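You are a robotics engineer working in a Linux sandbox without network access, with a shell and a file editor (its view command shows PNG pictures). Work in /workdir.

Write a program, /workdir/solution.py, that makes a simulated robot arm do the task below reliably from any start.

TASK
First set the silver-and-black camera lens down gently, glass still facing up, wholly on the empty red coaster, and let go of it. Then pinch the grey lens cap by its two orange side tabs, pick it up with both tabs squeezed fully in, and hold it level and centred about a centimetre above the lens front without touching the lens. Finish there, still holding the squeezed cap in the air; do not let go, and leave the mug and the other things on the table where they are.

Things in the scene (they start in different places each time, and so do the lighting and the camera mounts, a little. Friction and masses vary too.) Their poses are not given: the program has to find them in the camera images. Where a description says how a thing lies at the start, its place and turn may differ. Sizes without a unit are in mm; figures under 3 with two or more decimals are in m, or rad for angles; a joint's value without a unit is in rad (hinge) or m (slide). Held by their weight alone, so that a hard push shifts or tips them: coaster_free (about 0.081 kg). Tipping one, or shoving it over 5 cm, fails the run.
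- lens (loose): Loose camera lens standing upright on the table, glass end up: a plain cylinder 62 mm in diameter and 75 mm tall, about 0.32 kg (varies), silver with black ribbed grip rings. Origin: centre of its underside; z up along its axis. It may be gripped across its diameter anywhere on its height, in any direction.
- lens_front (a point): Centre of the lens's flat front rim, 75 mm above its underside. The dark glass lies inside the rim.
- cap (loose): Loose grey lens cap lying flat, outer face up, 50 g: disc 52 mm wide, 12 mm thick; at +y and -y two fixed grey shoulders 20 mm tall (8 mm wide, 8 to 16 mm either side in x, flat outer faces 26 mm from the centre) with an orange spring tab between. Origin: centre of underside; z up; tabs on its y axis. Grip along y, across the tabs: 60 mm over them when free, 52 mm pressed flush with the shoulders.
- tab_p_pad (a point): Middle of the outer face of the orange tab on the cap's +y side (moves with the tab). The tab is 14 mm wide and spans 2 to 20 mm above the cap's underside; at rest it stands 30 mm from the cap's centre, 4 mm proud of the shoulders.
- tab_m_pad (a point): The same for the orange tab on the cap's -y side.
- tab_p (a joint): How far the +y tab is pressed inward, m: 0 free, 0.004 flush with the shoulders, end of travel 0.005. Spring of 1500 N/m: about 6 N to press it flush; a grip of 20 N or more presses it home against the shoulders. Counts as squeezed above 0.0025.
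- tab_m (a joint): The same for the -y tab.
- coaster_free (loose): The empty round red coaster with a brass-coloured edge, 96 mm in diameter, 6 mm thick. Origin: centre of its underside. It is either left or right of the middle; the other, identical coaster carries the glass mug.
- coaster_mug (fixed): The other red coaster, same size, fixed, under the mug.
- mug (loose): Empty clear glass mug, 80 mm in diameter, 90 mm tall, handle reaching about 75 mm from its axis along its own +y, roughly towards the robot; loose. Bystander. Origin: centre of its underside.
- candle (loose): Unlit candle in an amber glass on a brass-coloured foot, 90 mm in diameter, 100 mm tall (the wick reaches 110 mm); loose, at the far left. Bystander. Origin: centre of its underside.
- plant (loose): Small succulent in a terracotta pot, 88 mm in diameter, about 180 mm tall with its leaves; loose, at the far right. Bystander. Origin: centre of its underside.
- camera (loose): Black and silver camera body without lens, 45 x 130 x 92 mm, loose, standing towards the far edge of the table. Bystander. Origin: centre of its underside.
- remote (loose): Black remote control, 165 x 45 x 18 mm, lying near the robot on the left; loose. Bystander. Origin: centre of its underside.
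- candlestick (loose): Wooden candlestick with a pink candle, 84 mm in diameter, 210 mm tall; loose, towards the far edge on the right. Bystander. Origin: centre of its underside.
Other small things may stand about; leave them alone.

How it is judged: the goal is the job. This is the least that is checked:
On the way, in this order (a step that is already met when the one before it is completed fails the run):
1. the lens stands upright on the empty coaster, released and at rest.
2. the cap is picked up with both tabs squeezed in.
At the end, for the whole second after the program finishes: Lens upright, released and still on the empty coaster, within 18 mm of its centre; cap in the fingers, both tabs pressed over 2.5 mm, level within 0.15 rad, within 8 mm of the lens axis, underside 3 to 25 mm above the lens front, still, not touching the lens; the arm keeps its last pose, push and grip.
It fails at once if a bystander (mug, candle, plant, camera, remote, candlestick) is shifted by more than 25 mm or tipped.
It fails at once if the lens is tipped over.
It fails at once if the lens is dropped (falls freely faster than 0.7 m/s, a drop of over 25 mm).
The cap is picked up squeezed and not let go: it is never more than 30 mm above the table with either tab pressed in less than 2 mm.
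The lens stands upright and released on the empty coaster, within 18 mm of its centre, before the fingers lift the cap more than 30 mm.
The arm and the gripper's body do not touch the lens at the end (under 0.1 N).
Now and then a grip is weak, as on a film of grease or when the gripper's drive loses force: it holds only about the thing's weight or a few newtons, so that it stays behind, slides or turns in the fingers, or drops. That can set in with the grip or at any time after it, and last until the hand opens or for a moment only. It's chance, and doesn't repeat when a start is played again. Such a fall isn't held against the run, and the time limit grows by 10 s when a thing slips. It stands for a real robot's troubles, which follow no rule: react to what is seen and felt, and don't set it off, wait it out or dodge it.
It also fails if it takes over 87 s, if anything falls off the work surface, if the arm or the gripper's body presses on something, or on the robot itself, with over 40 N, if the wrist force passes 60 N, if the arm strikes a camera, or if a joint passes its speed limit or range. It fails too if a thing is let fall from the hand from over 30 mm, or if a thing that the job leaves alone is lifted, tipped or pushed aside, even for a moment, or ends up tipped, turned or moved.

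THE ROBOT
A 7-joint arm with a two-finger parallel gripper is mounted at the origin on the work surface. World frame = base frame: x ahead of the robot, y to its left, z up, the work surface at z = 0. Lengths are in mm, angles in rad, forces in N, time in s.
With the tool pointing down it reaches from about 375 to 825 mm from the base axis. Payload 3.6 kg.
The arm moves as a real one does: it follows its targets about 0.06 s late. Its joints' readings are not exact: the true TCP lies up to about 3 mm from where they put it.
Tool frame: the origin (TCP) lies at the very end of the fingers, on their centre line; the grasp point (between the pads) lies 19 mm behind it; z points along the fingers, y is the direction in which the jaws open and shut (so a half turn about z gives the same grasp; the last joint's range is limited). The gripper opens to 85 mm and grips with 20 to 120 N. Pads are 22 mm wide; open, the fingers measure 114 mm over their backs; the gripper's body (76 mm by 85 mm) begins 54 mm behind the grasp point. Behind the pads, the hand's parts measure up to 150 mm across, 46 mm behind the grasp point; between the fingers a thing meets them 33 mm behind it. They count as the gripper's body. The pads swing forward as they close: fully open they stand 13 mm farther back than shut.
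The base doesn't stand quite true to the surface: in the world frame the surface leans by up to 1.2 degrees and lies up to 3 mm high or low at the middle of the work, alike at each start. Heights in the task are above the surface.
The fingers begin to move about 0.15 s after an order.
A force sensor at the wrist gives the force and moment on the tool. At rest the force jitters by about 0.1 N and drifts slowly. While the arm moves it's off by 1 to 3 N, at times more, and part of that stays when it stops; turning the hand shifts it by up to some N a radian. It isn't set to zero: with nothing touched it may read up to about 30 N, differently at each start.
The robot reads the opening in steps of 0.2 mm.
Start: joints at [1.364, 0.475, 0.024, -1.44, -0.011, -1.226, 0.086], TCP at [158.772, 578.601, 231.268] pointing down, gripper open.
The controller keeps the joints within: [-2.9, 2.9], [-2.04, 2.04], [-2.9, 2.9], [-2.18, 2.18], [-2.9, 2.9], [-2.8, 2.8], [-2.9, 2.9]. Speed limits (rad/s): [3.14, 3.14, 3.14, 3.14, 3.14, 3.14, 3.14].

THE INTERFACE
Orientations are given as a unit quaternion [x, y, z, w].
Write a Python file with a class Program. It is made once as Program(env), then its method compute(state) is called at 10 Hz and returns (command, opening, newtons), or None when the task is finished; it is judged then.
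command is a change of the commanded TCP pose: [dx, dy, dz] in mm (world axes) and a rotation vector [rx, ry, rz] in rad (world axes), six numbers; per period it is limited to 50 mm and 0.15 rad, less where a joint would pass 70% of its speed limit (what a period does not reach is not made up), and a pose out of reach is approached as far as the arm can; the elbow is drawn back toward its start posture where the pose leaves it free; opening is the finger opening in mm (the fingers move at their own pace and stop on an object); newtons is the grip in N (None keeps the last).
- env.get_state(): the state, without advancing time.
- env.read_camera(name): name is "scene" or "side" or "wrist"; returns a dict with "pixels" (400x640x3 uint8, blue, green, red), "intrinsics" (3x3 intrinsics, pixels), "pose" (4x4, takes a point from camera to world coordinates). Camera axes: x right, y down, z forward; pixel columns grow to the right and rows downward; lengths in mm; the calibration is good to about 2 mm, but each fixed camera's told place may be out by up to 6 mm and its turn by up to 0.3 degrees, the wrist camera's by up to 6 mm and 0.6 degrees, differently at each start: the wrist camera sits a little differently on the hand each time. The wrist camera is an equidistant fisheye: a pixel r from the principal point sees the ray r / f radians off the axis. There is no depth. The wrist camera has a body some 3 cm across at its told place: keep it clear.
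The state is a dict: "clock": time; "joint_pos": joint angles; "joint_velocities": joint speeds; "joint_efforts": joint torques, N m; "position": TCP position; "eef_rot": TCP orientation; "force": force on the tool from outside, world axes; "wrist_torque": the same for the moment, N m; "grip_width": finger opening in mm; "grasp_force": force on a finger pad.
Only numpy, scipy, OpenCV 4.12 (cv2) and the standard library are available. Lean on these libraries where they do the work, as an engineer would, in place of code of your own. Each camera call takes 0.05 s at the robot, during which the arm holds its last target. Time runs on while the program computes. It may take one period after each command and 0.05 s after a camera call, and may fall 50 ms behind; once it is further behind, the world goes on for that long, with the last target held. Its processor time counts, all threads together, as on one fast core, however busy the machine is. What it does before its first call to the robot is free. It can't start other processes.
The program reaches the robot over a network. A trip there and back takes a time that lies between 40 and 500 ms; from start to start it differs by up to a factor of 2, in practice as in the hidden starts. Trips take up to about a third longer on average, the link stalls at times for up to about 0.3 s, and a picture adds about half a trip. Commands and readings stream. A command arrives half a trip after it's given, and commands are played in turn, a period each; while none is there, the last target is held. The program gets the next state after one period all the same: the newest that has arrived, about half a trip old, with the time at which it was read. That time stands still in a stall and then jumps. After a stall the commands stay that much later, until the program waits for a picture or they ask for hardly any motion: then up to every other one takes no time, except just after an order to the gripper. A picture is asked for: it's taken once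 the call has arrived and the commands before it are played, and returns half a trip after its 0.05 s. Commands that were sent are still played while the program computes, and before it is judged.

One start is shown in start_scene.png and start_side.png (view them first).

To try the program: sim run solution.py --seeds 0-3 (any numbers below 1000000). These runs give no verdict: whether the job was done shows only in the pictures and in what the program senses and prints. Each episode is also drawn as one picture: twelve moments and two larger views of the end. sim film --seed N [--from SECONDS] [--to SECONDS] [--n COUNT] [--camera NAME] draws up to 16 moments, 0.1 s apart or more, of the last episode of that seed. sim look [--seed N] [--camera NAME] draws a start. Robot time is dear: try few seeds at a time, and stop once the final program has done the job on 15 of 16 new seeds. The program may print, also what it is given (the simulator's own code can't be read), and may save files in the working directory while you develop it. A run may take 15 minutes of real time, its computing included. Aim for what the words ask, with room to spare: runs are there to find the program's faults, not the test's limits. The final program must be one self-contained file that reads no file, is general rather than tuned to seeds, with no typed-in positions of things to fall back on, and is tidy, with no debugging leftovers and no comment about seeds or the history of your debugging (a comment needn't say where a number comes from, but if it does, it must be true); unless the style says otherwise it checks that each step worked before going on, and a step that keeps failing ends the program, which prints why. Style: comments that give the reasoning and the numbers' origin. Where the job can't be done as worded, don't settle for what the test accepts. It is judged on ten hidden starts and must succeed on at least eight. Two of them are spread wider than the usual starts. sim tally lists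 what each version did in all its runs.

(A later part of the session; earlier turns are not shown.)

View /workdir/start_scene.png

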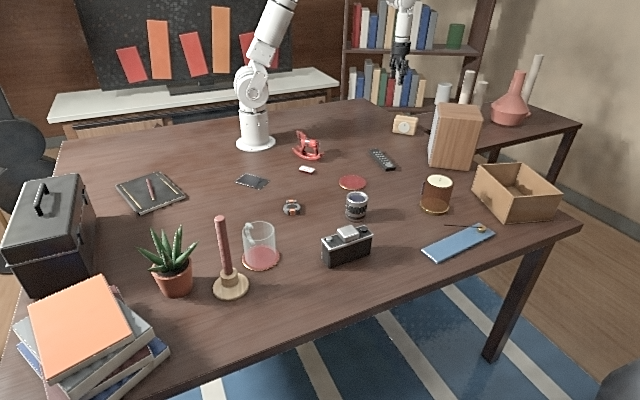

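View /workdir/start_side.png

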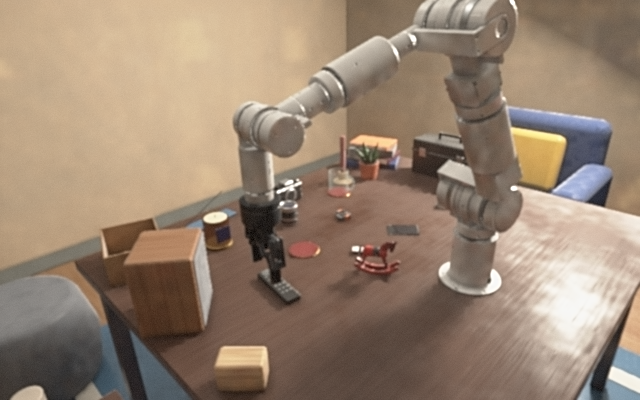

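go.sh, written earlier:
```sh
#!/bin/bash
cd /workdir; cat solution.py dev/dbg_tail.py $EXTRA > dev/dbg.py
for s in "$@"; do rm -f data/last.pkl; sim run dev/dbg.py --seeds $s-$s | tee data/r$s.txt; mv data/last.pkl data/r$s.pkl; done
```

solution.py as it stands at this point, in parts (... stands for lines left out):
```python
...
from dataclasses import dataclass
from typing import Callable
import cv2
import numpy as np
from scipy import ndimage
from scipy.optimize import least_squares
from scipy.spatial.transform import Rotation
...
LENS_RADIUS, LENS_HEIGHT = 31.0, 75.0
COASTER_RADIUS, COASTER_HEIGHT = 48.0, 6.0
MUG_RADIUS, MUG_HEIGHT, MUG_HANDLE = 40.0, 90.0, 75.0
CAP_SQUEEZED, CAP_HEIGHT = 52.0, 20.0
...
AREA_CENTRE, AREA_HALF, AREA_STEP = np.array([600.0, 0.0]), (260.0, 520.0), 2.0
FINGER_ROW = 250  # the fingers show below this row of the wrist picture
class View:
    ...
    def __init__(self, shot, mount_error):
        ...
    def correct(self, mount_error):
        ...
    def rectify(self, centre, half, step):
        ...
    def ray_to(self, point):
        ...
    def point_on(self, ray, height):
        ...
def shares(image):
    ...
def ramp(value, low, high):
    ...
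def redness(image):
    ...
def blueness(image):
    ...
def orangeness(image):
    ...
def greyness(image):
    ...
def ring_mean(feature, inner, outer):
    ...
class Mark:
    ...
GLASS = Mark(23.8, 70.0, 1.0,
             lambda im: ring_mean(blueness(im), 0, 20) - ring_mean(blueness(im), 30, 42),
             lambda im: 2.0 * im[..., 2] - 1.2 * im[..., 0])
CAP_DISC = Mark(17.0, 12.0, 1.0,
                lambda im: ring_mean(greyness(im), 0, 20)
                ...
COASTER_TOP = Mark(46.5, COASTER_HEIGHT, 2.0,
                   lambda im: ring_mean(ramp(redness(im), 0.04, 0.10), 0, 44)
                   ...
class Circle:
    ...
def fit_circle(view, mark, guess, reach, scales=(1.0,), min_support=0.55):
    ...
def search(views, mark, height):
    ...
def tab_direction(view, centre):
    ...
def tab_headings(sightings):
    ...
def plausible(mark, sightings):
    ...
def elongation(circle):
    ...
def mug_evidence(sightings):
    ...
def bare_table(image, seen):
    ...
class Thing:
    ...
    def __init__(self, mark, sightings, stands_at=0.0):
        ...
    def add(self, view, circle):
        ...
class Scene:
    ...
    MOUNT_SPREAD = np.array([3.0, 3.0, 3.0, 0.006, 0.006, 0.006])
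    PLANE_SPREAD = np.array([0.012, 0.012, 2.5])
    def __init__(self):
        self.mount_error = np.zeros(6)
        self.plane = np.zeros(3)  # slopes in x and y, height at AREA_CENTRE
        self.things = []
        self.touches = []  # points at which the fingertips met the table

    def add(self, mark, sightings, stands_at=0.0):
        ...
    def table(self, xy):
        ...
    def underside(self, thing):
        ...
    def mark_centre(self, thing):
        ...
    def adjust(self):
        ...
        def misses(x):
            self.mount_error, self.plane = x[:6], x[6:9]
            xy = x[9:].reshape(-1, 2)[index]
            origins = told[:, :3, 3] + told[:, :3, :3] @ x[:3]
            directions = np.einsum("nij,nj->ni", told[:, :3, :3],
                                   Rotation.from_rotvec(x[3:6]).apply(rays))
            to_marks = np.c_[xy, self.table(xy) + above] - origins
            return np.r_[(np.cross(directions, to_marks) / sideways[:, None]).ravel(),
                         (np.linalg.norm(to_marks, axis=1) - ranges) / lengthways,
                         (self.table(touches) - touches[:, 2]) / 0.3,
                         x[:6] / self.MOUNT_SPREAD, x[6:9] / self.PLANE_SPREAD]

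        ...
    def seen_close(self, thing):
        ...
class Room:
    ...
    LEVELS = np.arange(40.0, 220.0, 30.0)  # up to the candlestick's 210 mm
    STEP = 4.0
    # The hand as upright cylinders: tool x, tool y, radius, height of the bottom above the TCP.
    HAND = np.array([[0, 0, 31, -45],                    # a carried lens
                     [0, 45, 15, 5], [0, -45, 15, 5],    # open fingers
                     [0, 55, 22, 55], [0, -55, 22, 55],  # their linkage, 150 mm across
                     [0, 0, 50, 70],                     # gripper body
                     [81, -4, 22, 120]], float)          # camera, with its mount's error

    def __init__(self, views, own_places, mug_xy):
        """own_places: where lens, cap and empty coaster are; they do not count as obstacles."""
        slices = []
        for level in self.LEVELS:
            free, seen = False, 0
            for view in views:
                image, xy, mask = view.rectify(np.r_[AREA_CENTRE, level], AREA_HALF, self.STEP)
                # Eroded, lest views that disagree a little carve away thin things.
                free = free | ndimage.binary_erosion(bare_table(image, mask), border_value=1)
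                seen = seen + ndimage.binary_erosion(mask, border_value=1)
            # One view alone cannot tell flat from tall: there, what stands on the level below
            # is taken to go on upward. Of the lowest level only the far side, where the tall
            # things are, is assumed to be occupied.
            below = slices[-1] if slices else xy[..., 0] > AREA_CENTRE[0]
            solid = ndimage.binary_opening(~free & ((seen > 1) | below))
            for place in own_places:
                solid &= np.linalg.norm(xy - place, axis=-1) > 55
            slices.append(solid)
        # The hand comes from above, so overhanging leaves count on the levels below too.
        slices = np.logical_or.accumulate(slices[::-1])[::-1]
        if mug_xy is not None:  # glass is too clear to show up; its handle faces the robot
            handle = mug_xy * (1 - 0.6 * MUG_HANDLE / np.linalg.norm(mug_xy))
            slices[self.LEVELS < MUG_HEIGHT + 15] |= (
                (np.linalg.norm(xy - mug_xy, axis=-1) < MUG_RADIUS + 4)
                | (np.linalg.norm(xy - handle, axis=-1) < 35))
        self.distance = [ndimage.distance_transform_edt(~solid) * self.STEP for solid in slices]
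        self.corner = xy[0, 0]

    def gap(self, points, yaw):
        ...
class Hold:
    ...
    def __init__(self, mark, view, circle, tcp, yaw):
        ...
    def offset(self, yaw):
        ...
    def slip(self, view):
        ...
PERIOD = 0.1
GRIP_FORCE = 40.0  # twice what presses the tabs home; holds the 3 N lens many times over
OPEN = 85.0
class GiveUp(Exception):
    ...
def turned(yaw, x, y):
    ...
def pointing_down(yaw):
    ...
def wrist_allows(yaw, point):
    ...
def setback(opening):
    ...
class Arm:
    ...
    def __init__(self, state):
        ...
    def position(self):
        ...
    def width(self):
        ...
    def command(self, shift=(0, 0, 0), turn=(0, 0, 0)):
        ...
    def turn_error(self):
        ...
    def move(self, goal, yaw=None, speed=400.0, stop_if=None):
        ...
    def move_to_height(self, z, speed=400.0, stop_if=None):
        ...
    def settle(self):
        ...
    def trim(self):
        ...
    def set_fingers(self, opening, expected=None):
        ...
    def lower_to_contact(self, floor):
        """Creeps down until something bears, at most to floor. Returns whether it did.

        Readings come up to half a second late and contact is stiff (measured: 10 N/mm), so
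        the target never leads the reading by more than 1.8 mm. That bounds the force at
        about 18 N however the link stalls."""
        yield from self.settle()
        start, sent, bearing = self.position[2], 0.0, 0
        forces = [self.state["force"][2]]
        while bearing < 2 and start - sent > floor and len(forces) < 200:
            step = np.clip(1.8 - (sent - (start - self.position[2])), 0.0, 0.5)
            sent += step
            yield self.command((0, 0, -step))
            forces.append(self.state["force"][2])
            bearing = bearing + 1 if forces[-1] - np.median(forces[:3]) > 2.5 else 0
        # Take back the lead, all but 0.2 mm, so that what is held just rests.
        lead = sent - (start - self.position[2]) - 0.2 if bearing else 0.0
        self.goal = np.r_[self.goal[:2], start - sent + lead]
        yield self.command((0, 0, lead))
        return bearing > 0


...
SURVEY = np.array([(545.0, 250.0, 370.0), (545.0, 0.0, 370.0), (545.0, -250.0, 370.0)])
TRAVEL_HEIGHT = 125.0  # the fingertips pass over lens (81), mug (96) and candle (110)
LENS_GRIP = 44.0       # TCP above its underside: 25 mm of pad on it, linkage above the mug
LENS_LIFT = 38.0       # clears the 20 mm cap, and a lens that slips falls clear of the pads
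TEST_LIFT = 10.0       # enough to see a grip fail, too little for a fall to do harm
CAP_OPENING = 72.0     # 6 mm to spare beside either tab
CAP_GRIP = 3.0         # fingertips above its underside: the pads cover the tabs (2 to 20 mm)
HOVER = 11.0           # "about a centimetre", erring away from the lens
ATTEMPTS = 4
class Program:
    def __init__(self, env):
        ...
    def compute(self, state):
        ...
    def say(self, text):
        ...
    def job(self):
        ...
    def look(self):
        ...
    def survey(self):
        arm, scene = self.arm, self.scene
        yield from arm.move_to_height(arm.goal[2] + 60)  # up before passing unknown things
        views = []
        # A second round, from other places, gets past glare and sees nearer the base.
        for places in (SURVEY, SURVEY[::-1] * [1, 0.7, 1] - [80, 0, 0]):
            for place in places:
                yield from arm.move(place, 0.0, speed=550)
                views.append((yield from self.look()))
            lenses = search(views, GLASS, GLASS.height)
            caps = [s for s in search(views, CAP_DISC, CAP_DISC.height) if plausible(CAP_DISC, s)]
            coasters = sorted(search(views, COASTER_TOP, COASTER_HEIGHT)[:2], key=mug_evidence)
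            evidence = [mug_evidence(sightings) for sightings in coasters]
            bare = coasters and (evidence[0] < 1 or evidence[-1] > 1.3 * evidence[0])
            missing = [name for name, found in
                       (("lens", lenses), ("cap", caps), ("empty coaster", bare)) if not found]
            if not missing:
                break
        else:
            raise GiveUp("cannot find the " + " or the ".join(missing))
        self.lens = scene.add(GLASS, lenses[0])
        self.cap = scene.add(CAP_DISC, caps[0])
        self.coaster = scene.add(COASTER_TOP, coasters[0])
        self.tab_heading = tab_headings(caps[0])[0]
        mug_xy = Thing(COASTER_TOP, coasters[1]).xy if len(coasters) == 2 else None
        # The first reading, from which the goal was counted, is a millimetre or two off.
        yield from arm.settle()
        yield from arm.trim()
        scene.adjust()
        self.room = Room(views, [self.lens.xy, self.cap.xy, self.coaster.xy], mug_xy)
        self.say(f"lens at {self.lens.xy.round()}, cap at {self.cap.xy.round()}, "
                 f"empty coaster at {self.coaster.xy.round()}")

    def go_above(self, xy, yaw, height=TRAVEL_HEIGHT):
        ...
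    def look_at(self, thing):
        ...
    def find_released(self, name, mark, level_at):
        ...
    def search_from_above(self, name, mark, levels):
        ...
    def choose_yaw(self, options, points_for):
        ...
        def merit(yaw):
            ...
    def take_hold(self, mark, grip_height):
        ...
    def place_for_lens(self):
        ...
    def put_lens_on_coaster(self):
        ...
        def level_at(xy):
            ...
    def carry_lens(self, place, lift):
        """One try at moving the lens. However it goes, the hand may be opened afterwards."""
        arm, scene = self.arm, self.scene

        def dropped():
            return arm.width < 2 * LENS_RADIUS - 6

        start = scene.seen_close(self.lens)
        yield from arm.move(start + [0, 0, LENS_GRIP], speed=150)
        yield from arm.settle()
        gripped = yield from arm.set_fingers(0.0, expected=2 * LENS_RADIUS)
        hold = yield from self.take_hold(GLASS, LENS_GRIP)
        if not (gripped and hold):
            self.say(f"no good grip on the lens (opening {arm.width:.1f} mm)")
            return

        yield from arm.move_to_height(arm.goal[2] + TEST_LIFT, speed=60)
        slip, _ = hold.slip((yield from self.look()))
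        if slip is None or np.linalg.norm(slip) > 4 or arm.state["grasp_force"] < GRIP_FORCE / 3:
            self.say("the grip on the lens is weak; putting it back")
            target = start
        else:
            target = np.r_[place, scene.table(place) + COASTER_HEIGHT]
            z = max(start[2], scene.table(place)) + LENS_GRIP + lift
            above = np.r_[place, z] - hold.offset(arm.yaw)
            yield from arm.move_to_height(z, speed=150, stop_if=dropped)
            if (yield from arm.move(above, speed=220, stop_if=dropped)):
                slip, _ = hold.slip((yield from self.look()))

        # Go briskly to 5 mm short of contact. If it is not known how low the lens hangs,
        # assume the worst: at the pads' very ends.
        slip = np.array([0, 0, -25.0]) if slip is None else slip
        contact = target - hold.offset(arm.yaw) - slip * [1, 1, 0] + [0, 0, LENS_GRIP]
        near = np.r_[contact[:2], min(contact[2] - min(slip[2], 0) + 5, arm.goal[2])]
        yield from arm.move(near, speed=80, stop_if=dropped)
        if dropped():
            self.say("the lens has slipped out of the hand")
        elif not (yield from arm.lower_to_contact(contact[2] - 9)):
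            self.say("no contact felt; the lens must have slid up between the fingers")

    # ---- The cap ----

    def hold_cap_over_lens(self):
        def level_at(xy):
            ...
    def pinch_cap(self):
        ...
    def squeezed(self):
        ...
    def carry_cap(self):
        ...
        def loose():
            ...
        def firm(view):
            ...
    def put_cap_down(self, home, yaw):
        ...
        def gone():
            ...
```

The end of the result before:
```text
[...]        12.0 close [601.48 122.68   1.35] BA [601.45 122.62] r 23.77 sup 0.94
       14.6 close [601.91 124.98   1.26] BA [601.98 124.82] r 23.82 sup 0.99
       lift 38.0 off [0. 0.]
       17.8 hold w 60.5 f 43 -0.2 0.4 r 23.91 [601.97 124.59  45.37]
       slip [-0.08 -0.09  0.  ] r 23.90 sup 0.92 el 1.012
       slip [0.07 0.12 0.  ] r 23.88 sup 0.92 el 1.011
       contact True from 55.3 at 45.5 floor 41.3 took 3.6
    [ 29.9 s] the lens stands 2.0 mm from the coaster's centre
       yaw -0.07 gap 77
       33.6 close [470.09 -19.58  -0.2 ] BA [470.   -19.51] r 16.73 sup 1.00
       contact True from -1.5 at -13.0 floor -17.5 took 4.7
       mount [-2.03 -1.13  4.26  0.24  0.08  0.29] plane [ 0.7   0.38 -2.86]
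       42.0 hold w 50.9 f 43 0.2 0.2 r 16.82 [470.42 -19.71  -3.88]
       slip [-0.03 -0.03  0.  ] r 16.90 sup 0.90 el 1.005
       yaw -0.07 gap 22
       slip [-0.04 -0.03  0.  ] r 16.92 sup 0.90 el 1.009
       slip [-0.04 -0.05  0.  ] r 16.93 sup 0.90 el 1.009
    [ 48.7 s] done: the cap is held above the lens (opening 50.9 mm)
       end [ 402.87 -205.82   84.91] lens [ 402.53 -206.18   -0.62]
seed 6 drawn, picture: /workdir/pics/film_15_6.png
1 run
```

```bash
cd /workdir; cat > dev/t6.py <<'E'
import pickle,sys;sys.path.insert(0,'.')
from solution import *
rows=[]
for s in sys.argv[1:]:
    V,L,D=pickle.load(open(f'data/r{s}.pkl','rb'))
    vs=[View(v[0],np.zeros(6)) for v in V[:3]]
    im=np.uint8(vs[1].rectify(np.r_[AREA_CENTRE,0],AREA_HALF,2)[0])
    r=[im]+[cv2.resize(np.uint8(np.dstack([x>0 for x in d]))*255,(521,261),interpolation=0) for d in (D[:3],D[3:])]
    for st,g,o in L:
        if g[2]<110:
            for k in r: cv2.circle(k,(int((g[1]+520)/2),int((g[0]-340)/2)),1,(0,200,0),-1)
    rows.append(np.hstack(r))
cv2.imwrite('m.png',np.vstack(rows))
E
python3 dev/t6.py 22 5 20 6
```

View /workdir/m.png

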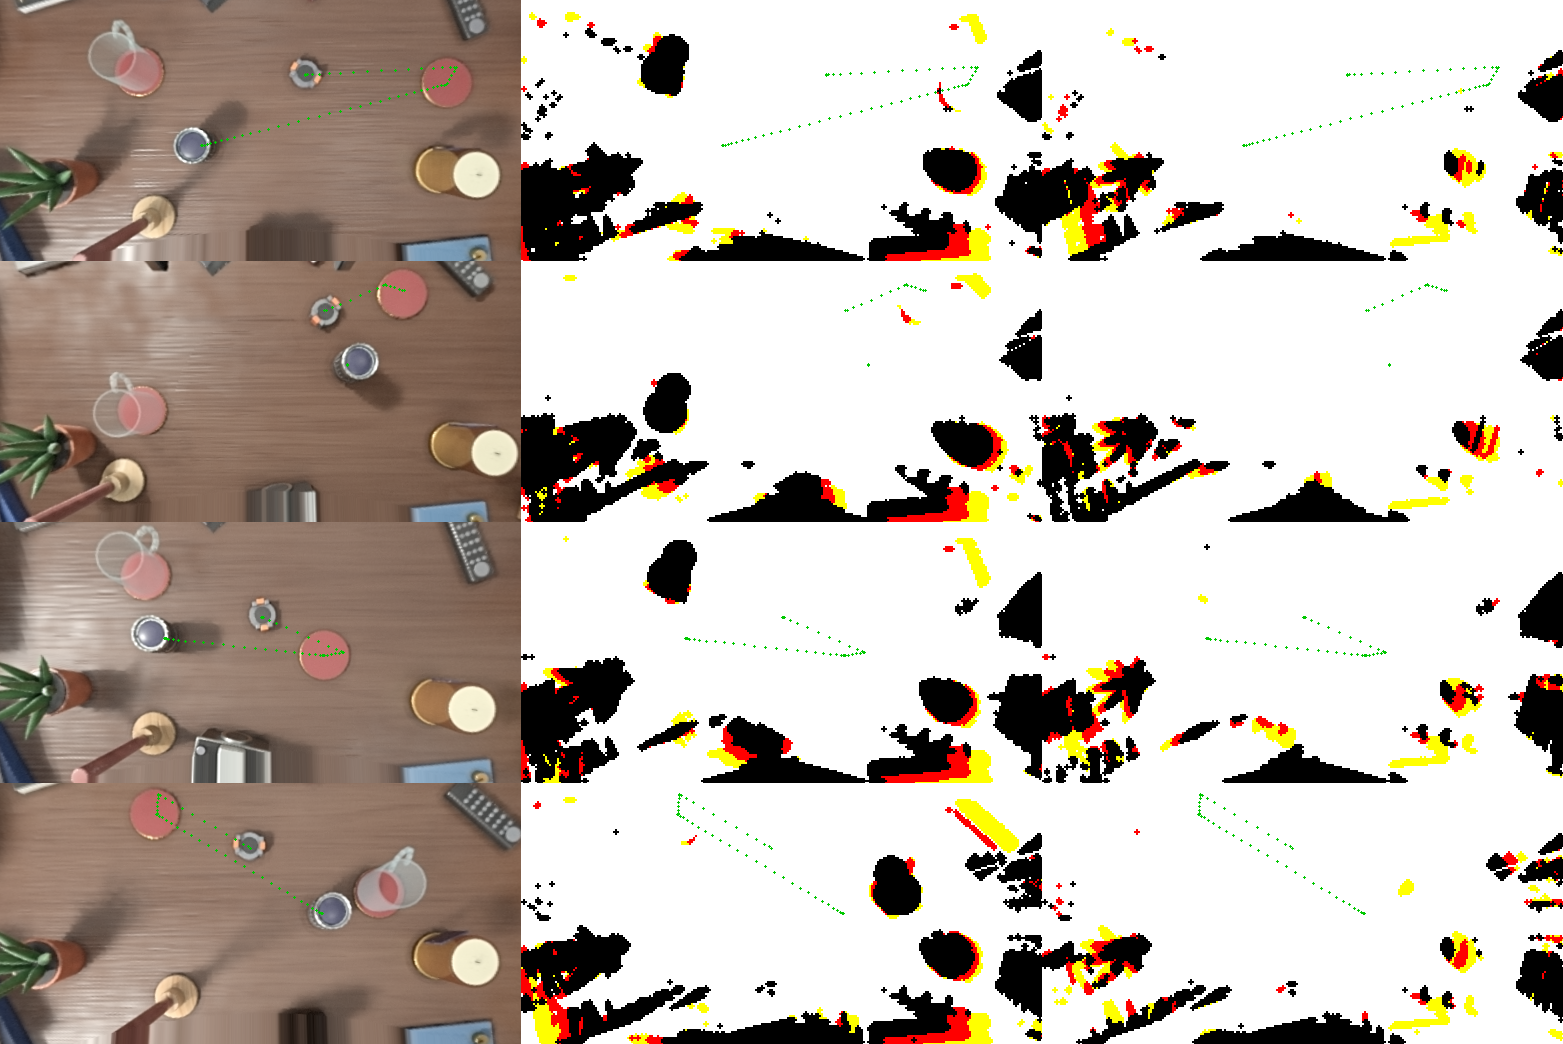

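```bash
cd /workdir; python3 - <<'E'
s=open('solution.py').read()
def rep(a,b):
    global s
    assert s.count(a)==1,(s.count(a),a)
    s=s.replace(a,b)
def between(a,b,new):
    global s
    i=s.index(a);j=s.index(b,i) if b else len(s)
    s=s[:i]+new+s[j:]
rep('''    def __init__(self, views, own_places, mug_xy):
        """own_places: where lens, cap and empty coaster are; they do not count as obstacles."""
        slices = []
''','''    def __init__(self, views, lens_xy, cap_xy, coaster_xy, mug_xy):
        # The job's own things are no obstacles: discs (xy, height, radius) that cover them.
        own = [(lens_xy, z, 42) for z in (0, 38, 75)] + [(cap_xy, 10, 42), (coaster_xy, 6, 60)]
        slices = []
''')
rep('''                seen = seen + ndimage''','''                for centre, z, radius in own:
                    eye = view.origin
                    behind = eye[:2] + (xy - eye[:2]) * (eye[2] - z) / (eye[2] - level)
                    free |= mask & (np.linalg.norm(behind - centre, axis=-1) < radius)
                seen = seen + ndimage''')
between("            solid = ndimage.binary_opening(~free","        # The hand comes from above",'''            slices.append(ndimage.binary_opening(~free & ((seen > 1) | below)))
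''')
between("        if mug_xy is not None:  #","        self.distance = [",'''        if mug_xy is not None:
            # Glass is too clear to show up. Its handle points roughly at the robot.
            around = (xy - mug_xy) @ [1, 1j]
            handle_side = np.abs(np.angle(around / (-mug_xy @ [1, 1j]))) < 1.1
            slices[self.LEVELS < MUG_HEIGHT + 15] |= (
                np.abs(around) < np.where(handle_side, MUG_HANDLE, MUG_RADIUS) + 4)
''')
rep("Room(views, [self.lens.xy, self.cap.xy, self.coaster.xy], mug_xy)","Room(views, self.lens.xy, self.cap.xy, self.coaster.xy, mug_xy)")
rep("more than 1.8 mm. That bounds the force at\n        about 18 N","more than 1.2 mm. That bounds the force at\n        about 12 N")
rep("np.clip(1.8 -","np.clip(1.2 -")
rep("Go briskly to 5 mm","Go briskly to 6 mm")
rep("min(slip[2], 0) + 5,","min(slip[2], 0) + 6,")
rep("contact[2] - 9)):","contact[2] - 10)):")
rep('''            self.say("no contact felt; the lens must have slid up between the fingers")
''','''            self.say("no contact felt; the lens must have slid up between the fingers")
        elif np.linalg.norm(slip) < 1:
            # Two places of the table have now been felt through the same lens.
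            rise = arm.goal[2] - (start[2] + LENS_GRIP) - (target[2] - scene.table(target))
            scene.rises.append((start, target, rise + self.lens.stands_at))
''')
rep('''        self.touches = []  # points at which the fingertips met the table
''','''        self.touches = []  # points at which the fingertips met the table
        self.rises = []    # (from, to, how much higher the table was felt to be there)
''')
rep('''                         x[:6] / self.MOUNT''','''                         [(self.table(b) - self.table(a) - dz) / 0.7 for a, b, dz in self.rises],
                         x[:6] / self.MOUNT''')
rep("target[2] - scene.table(target))","target[2] - scene.table(target))")
open('solution.py','w').write(s)
E
cat > dev/inject.py <<'E'

# fault injection: the fingers are opened briefly, to exercise the recovery paths
import os
MODE = '@MODE@'
_Q = Program
class Program(_Q):
    n = 0; armed = None; fired = set()
    def take_hold(s, mark, h):
        r = yield from super().take_hold(mark, h)
        k = 'lens' if mark is GLASS else 'cap'
        if k not in s.fired: s.armed = k; s.p0 = s.arm.position
        return r
    def compute(s, st):
        r = super().compute(st)
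        if r is None: return r
        if s.armed == 'lens' and 'L' in MODE and np.linalg.norm((s.arm.goal - s.p0)[:2]) > 40:
            s.n = 2; s.w = 70; s.fired.add('lens'); s.armed = None; print('INJECT lens drop')
        if s.armed == 'cap':
            far = np.linalg.norm((s.arm.goal - s.p0)[:2])
            if 'C' in MODE and far > 15: s.n = 2; s.w = 70
            if 'U' in MODE and far > 30: s.n = 10; s.w = 55
            if 'T' in MODE and np.linalg.norm(s.arm.goal[:2] - s.lens.xy) < 3 and s.arm.goal[2] < s.scene.underside(s.lens)[2] + 87: s.n = 2; s.w = 70
            if s.n: s.fired.add('cap'); s.armed = None; print('INJECT cap', MODE)
        if s.n: s.n -= 1; return r[0], s.w, r[2]
        return r
E
for m in "LU 12" "T 2" "C 3"; do set -- $m; sed "s/@MODE@/$1/" dev/inject.py > dev/inj.py; EXTRA=dev/inj.py dev/go.sh $2; done
```

```text
seed 12: ran (31.85 s, 0.72 s of it while the program computed)
  peaks (forces smoothed over 0.04 s; joint_speed as a share of its limit): {'wrist_N': 5.25, 'joint_speed': 0.38}
  printed:
       mug 1.53 n 3
       mug 0.36 n 2
    [  8.9 s] lens at [680.  -6.], cap at [596.  74.], empty coaster at [573. 272.]
       yaw -0.60 gap 34
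       11.1 close [680.19  -3.54   0.78] BA [680.12  -3.62] r 23.77 sup 1.00
       13.5 close [680.27  -5.59   0.53] BA [680.05  -5.39] r 23.82 sup 0.94
       lift 38.0 off [0. 0.]
       16.1 hold w 60.7 f 44 0.0 0.2 r 23.90 [680.17  -5.81  44.5 ]
       slip [-0.02  0.02  0.  ] r 23.89 sup 0.90 el 1.008
    INJECT lens drop
    [ 18.7 s] the lens has slipped out of the hand
    [ 29.8 s] giving up: the lens is no longer seen the right way up
       end [ 545.7  -250.57  279.09] lens [680.27  -5.59   0.53]
seed 12 drawn, picture: /workdir/pics/film_16_12.png
1 run
seed 2: ran (77.93 s, 0.5 s of it while the program computed)
  peaks (forces smoothed over 0.04 s; joint_speed as a share of its limit): {'wrist_N': 16.63, 'joint_speed': 0.38}
  printed:
       mug 0.27 n 2
       mug 1.68 n 2
    [  8.9 s] lens at [ 549. -126.], cap at [498. -16.], empty coaster at [ 548. -283.]
       yaw 2.00 gap 44
       10.9 close [ 552.07 -124.7    -1.67] BA [ 551.83 -124.69] r 23.52 sup 0.92
       13.3 close [ 554.25 -123.63   -1.73] BA [ 554.09 -123.6 ] r 23.65 sup 0.99
       lift 38.0 off [0. 0.]
       16.1 hold w 61.4 f 11 0.4 -0.2 r 23.46 [ 554.29 -123.61   42.25]
       slip [ 0.13 -0.35 -9.86] r 21.67 sup 1.00 el 1.004
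    [ 17.1 s] the grip on the lens is weak; putting it back
       contact False from 52.3 at 31.8 floor 32.3 took 5.4
    [ 22.7 s] no contact felt; the lens must have slid up between the fingers
    [ 25.2 s] the lens stands 156.6 mm from the coaster's centre
       yaw 2.00 gap 41
       26.1 close [ 553.28 -123.87   -2.01] BA [ 553.31 -123.89] r 23.58 sup 1.00
       lift 38.0 off [0. 0.]
       28.8 hold w 60.7 f 42 0.5 -0.2 r 23.64 [ 553.91 -124.23   41.51]
       slip [-0.12  0.06  0.  ] r 23.61 sup 0.96 el 1.004
       slip [-0.13  0.13  0.  ] r 23.60 sup 0.96 el 1.004
       contact True from 53.0 at 46.4 floor 37.0 took 2.4
    [ 37.6 s] the lens stands 0.4 mm from the coaster's centre
       yaw 2.30 gap 160
       40.5 close [503.96 -13.39  -1.38] BA [503.88 -13.29] r 16.85 sup 0.94
       contact True from -2.7 at -12.2 floor -18.7 took 3.8
       mount [-0.77 -3.41 -0.99  0.23 -0.23 -0.19] plane [ 0.23  0.57 -3.28]
       47.6 hold w 50.9 f 42 0.4 -0.0 r 16.88 [504.51 -13.41  -3.18]
       slip [-0.01  0.12  0.  ] r 16.93 sup 0.90 el 1.014
       yaw 0.28 gap 34
       slip [-0.07 -0.06  0.  ] r 16.92 sup 0.99 el 1.011
    INJECT cap T
       slip [-0.48 -0.09 -9.29] r 15.76 sup 0.96 el 1.023
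    [ 54.7 s] the grip on the cap has failed (opening 49.9 mm)
       contact True from 11.2 at 5.3 floor -5.8 took 3.7
       yaw 2.29 gap 160
       mount [-0.79 -3.5  -1.12  0.21 -0.23 -0.19] plane [ 0.25  0.56 -3.24]
       65.9 close [503.6  -13.21  -3.8 ] BA [503.46 -13.13] r 16.95 sup 0.97
       69.0 hold w 50.9 f 42 -0.3 0.1 r 16.95 [502.61 -13.38  -3.59]
       slip [-0.05  0.08  0.  ] r 16.98 sup 0.92 el 1.017
       yaw 0.28 gap 34
       slip [-0.05  0.01  0.  ] r 16.99 sup 0.99 el 1.010
       slip [-0.04  0.02  0.  ] r 16.98 sup 1.00 el 1.013
    [ 76.0 s] done: the cap is held above the lens (opening 50.9 mm)
       end [ 552.15 -280.87   85.79] lens [ 552.64 -280.74   -0.19]
seed 2 drawn, picture: /workdir/pics/film_17_2.png
1 run
seed 3: ran (62.38 s, 0.52 s of it while the program computed)
  peaks (forces smoothed over 0.04 s; joint_speed as a share of its limit): {'wrist_N': 11.79, 'joint_speed': 0.39}
  printed:
       mug 0.29 n 3
       mug 1.53 n 2
    [  8.9 s] lens at [619.  38.], cap at [499. -44.], empty coaster at [413. 250.]
       yaw -0.40 gap 24
       11.4 close [620.24  39.77   0.34] BA [620.17  39.75] r 23.78 sup 0.97
       13.9 close [620.31  38.4    0.09] BA [620.1   38.59] r 23.74 sup 0.97
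       lift 38.0 off [0. 0.]
       17.0 hold w 60.5 f 43 0.5 0.1 r 23.71 [620.25  38.38  44.11]
       slip [ 0.05 -0.04  0.  ] r 23.67 sup 0.86 el 1.011
       slip [ 0.06 -0.08  0.  ] r 23.71 sup 0.93 el 1.015
       contact True from 56.9 at 48.1 floor 40.9 took 3.6
    [ 27.9 s] the lens stands 0.8 mm from the coaster's centre
       yaw -0.51 gap 118
       30.8 close [499.81 -43.92  -0.46] BA [499.77 -43.83] r 16.69 sup 1.00
       contact True from -1.8 at -12.5 floor -17.8 took 4.3
       mount [-1.11 -0.23  2.93  0.25  0.18  0.18] plane [ 0.6   0.06 -3.02]
       38.5 hold w 50.9 f 43 0.1 -0.0 r 16.87 [500.36 -44.35  -3.7 ]
       slip [0.04 0.01 0.  ] r 16.86 sup 0.92 el 1.008
       yaw 1.25 gap 25
    INJECT cap C
    [ 41.1 s] the grip on the cap has failed (opening 67.4 mm)
       yaw -0.80 gap 131
       mount [-1.1  -0.36  2.66  0.23  0.18  0.17] plane [ 0.63  0.09 -2.95]
       49.9 close [478.75 -21.35  -4.32] BA [478.69 -21.47] r 16.93 sup 0.96
       53.1 hold w 50.9 f 43 0.1 0.0 r 17.04 [478.87 -21.61  -4.32]
       slip [ 0.01 -0.02  0.  ] r 17.05 sup 0.89 el 1.005
       yaw 1.20 gap 25
       slip [0.   0.35 0.  ] r 17.03 sup 0.85 el 1.019
       slip [0.01 0.34 0.  ] r 17.00 sup 0.85 el 1.020
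    [ 60.3 s] done: the cap is held above the lens (opening 50.9 mm)
       end [413.45 250.72  86.97] lens [413.82 250.69   1.41]
seed 3 drawn, picture: /workdir/pics/film_18_3.png
1 run
```

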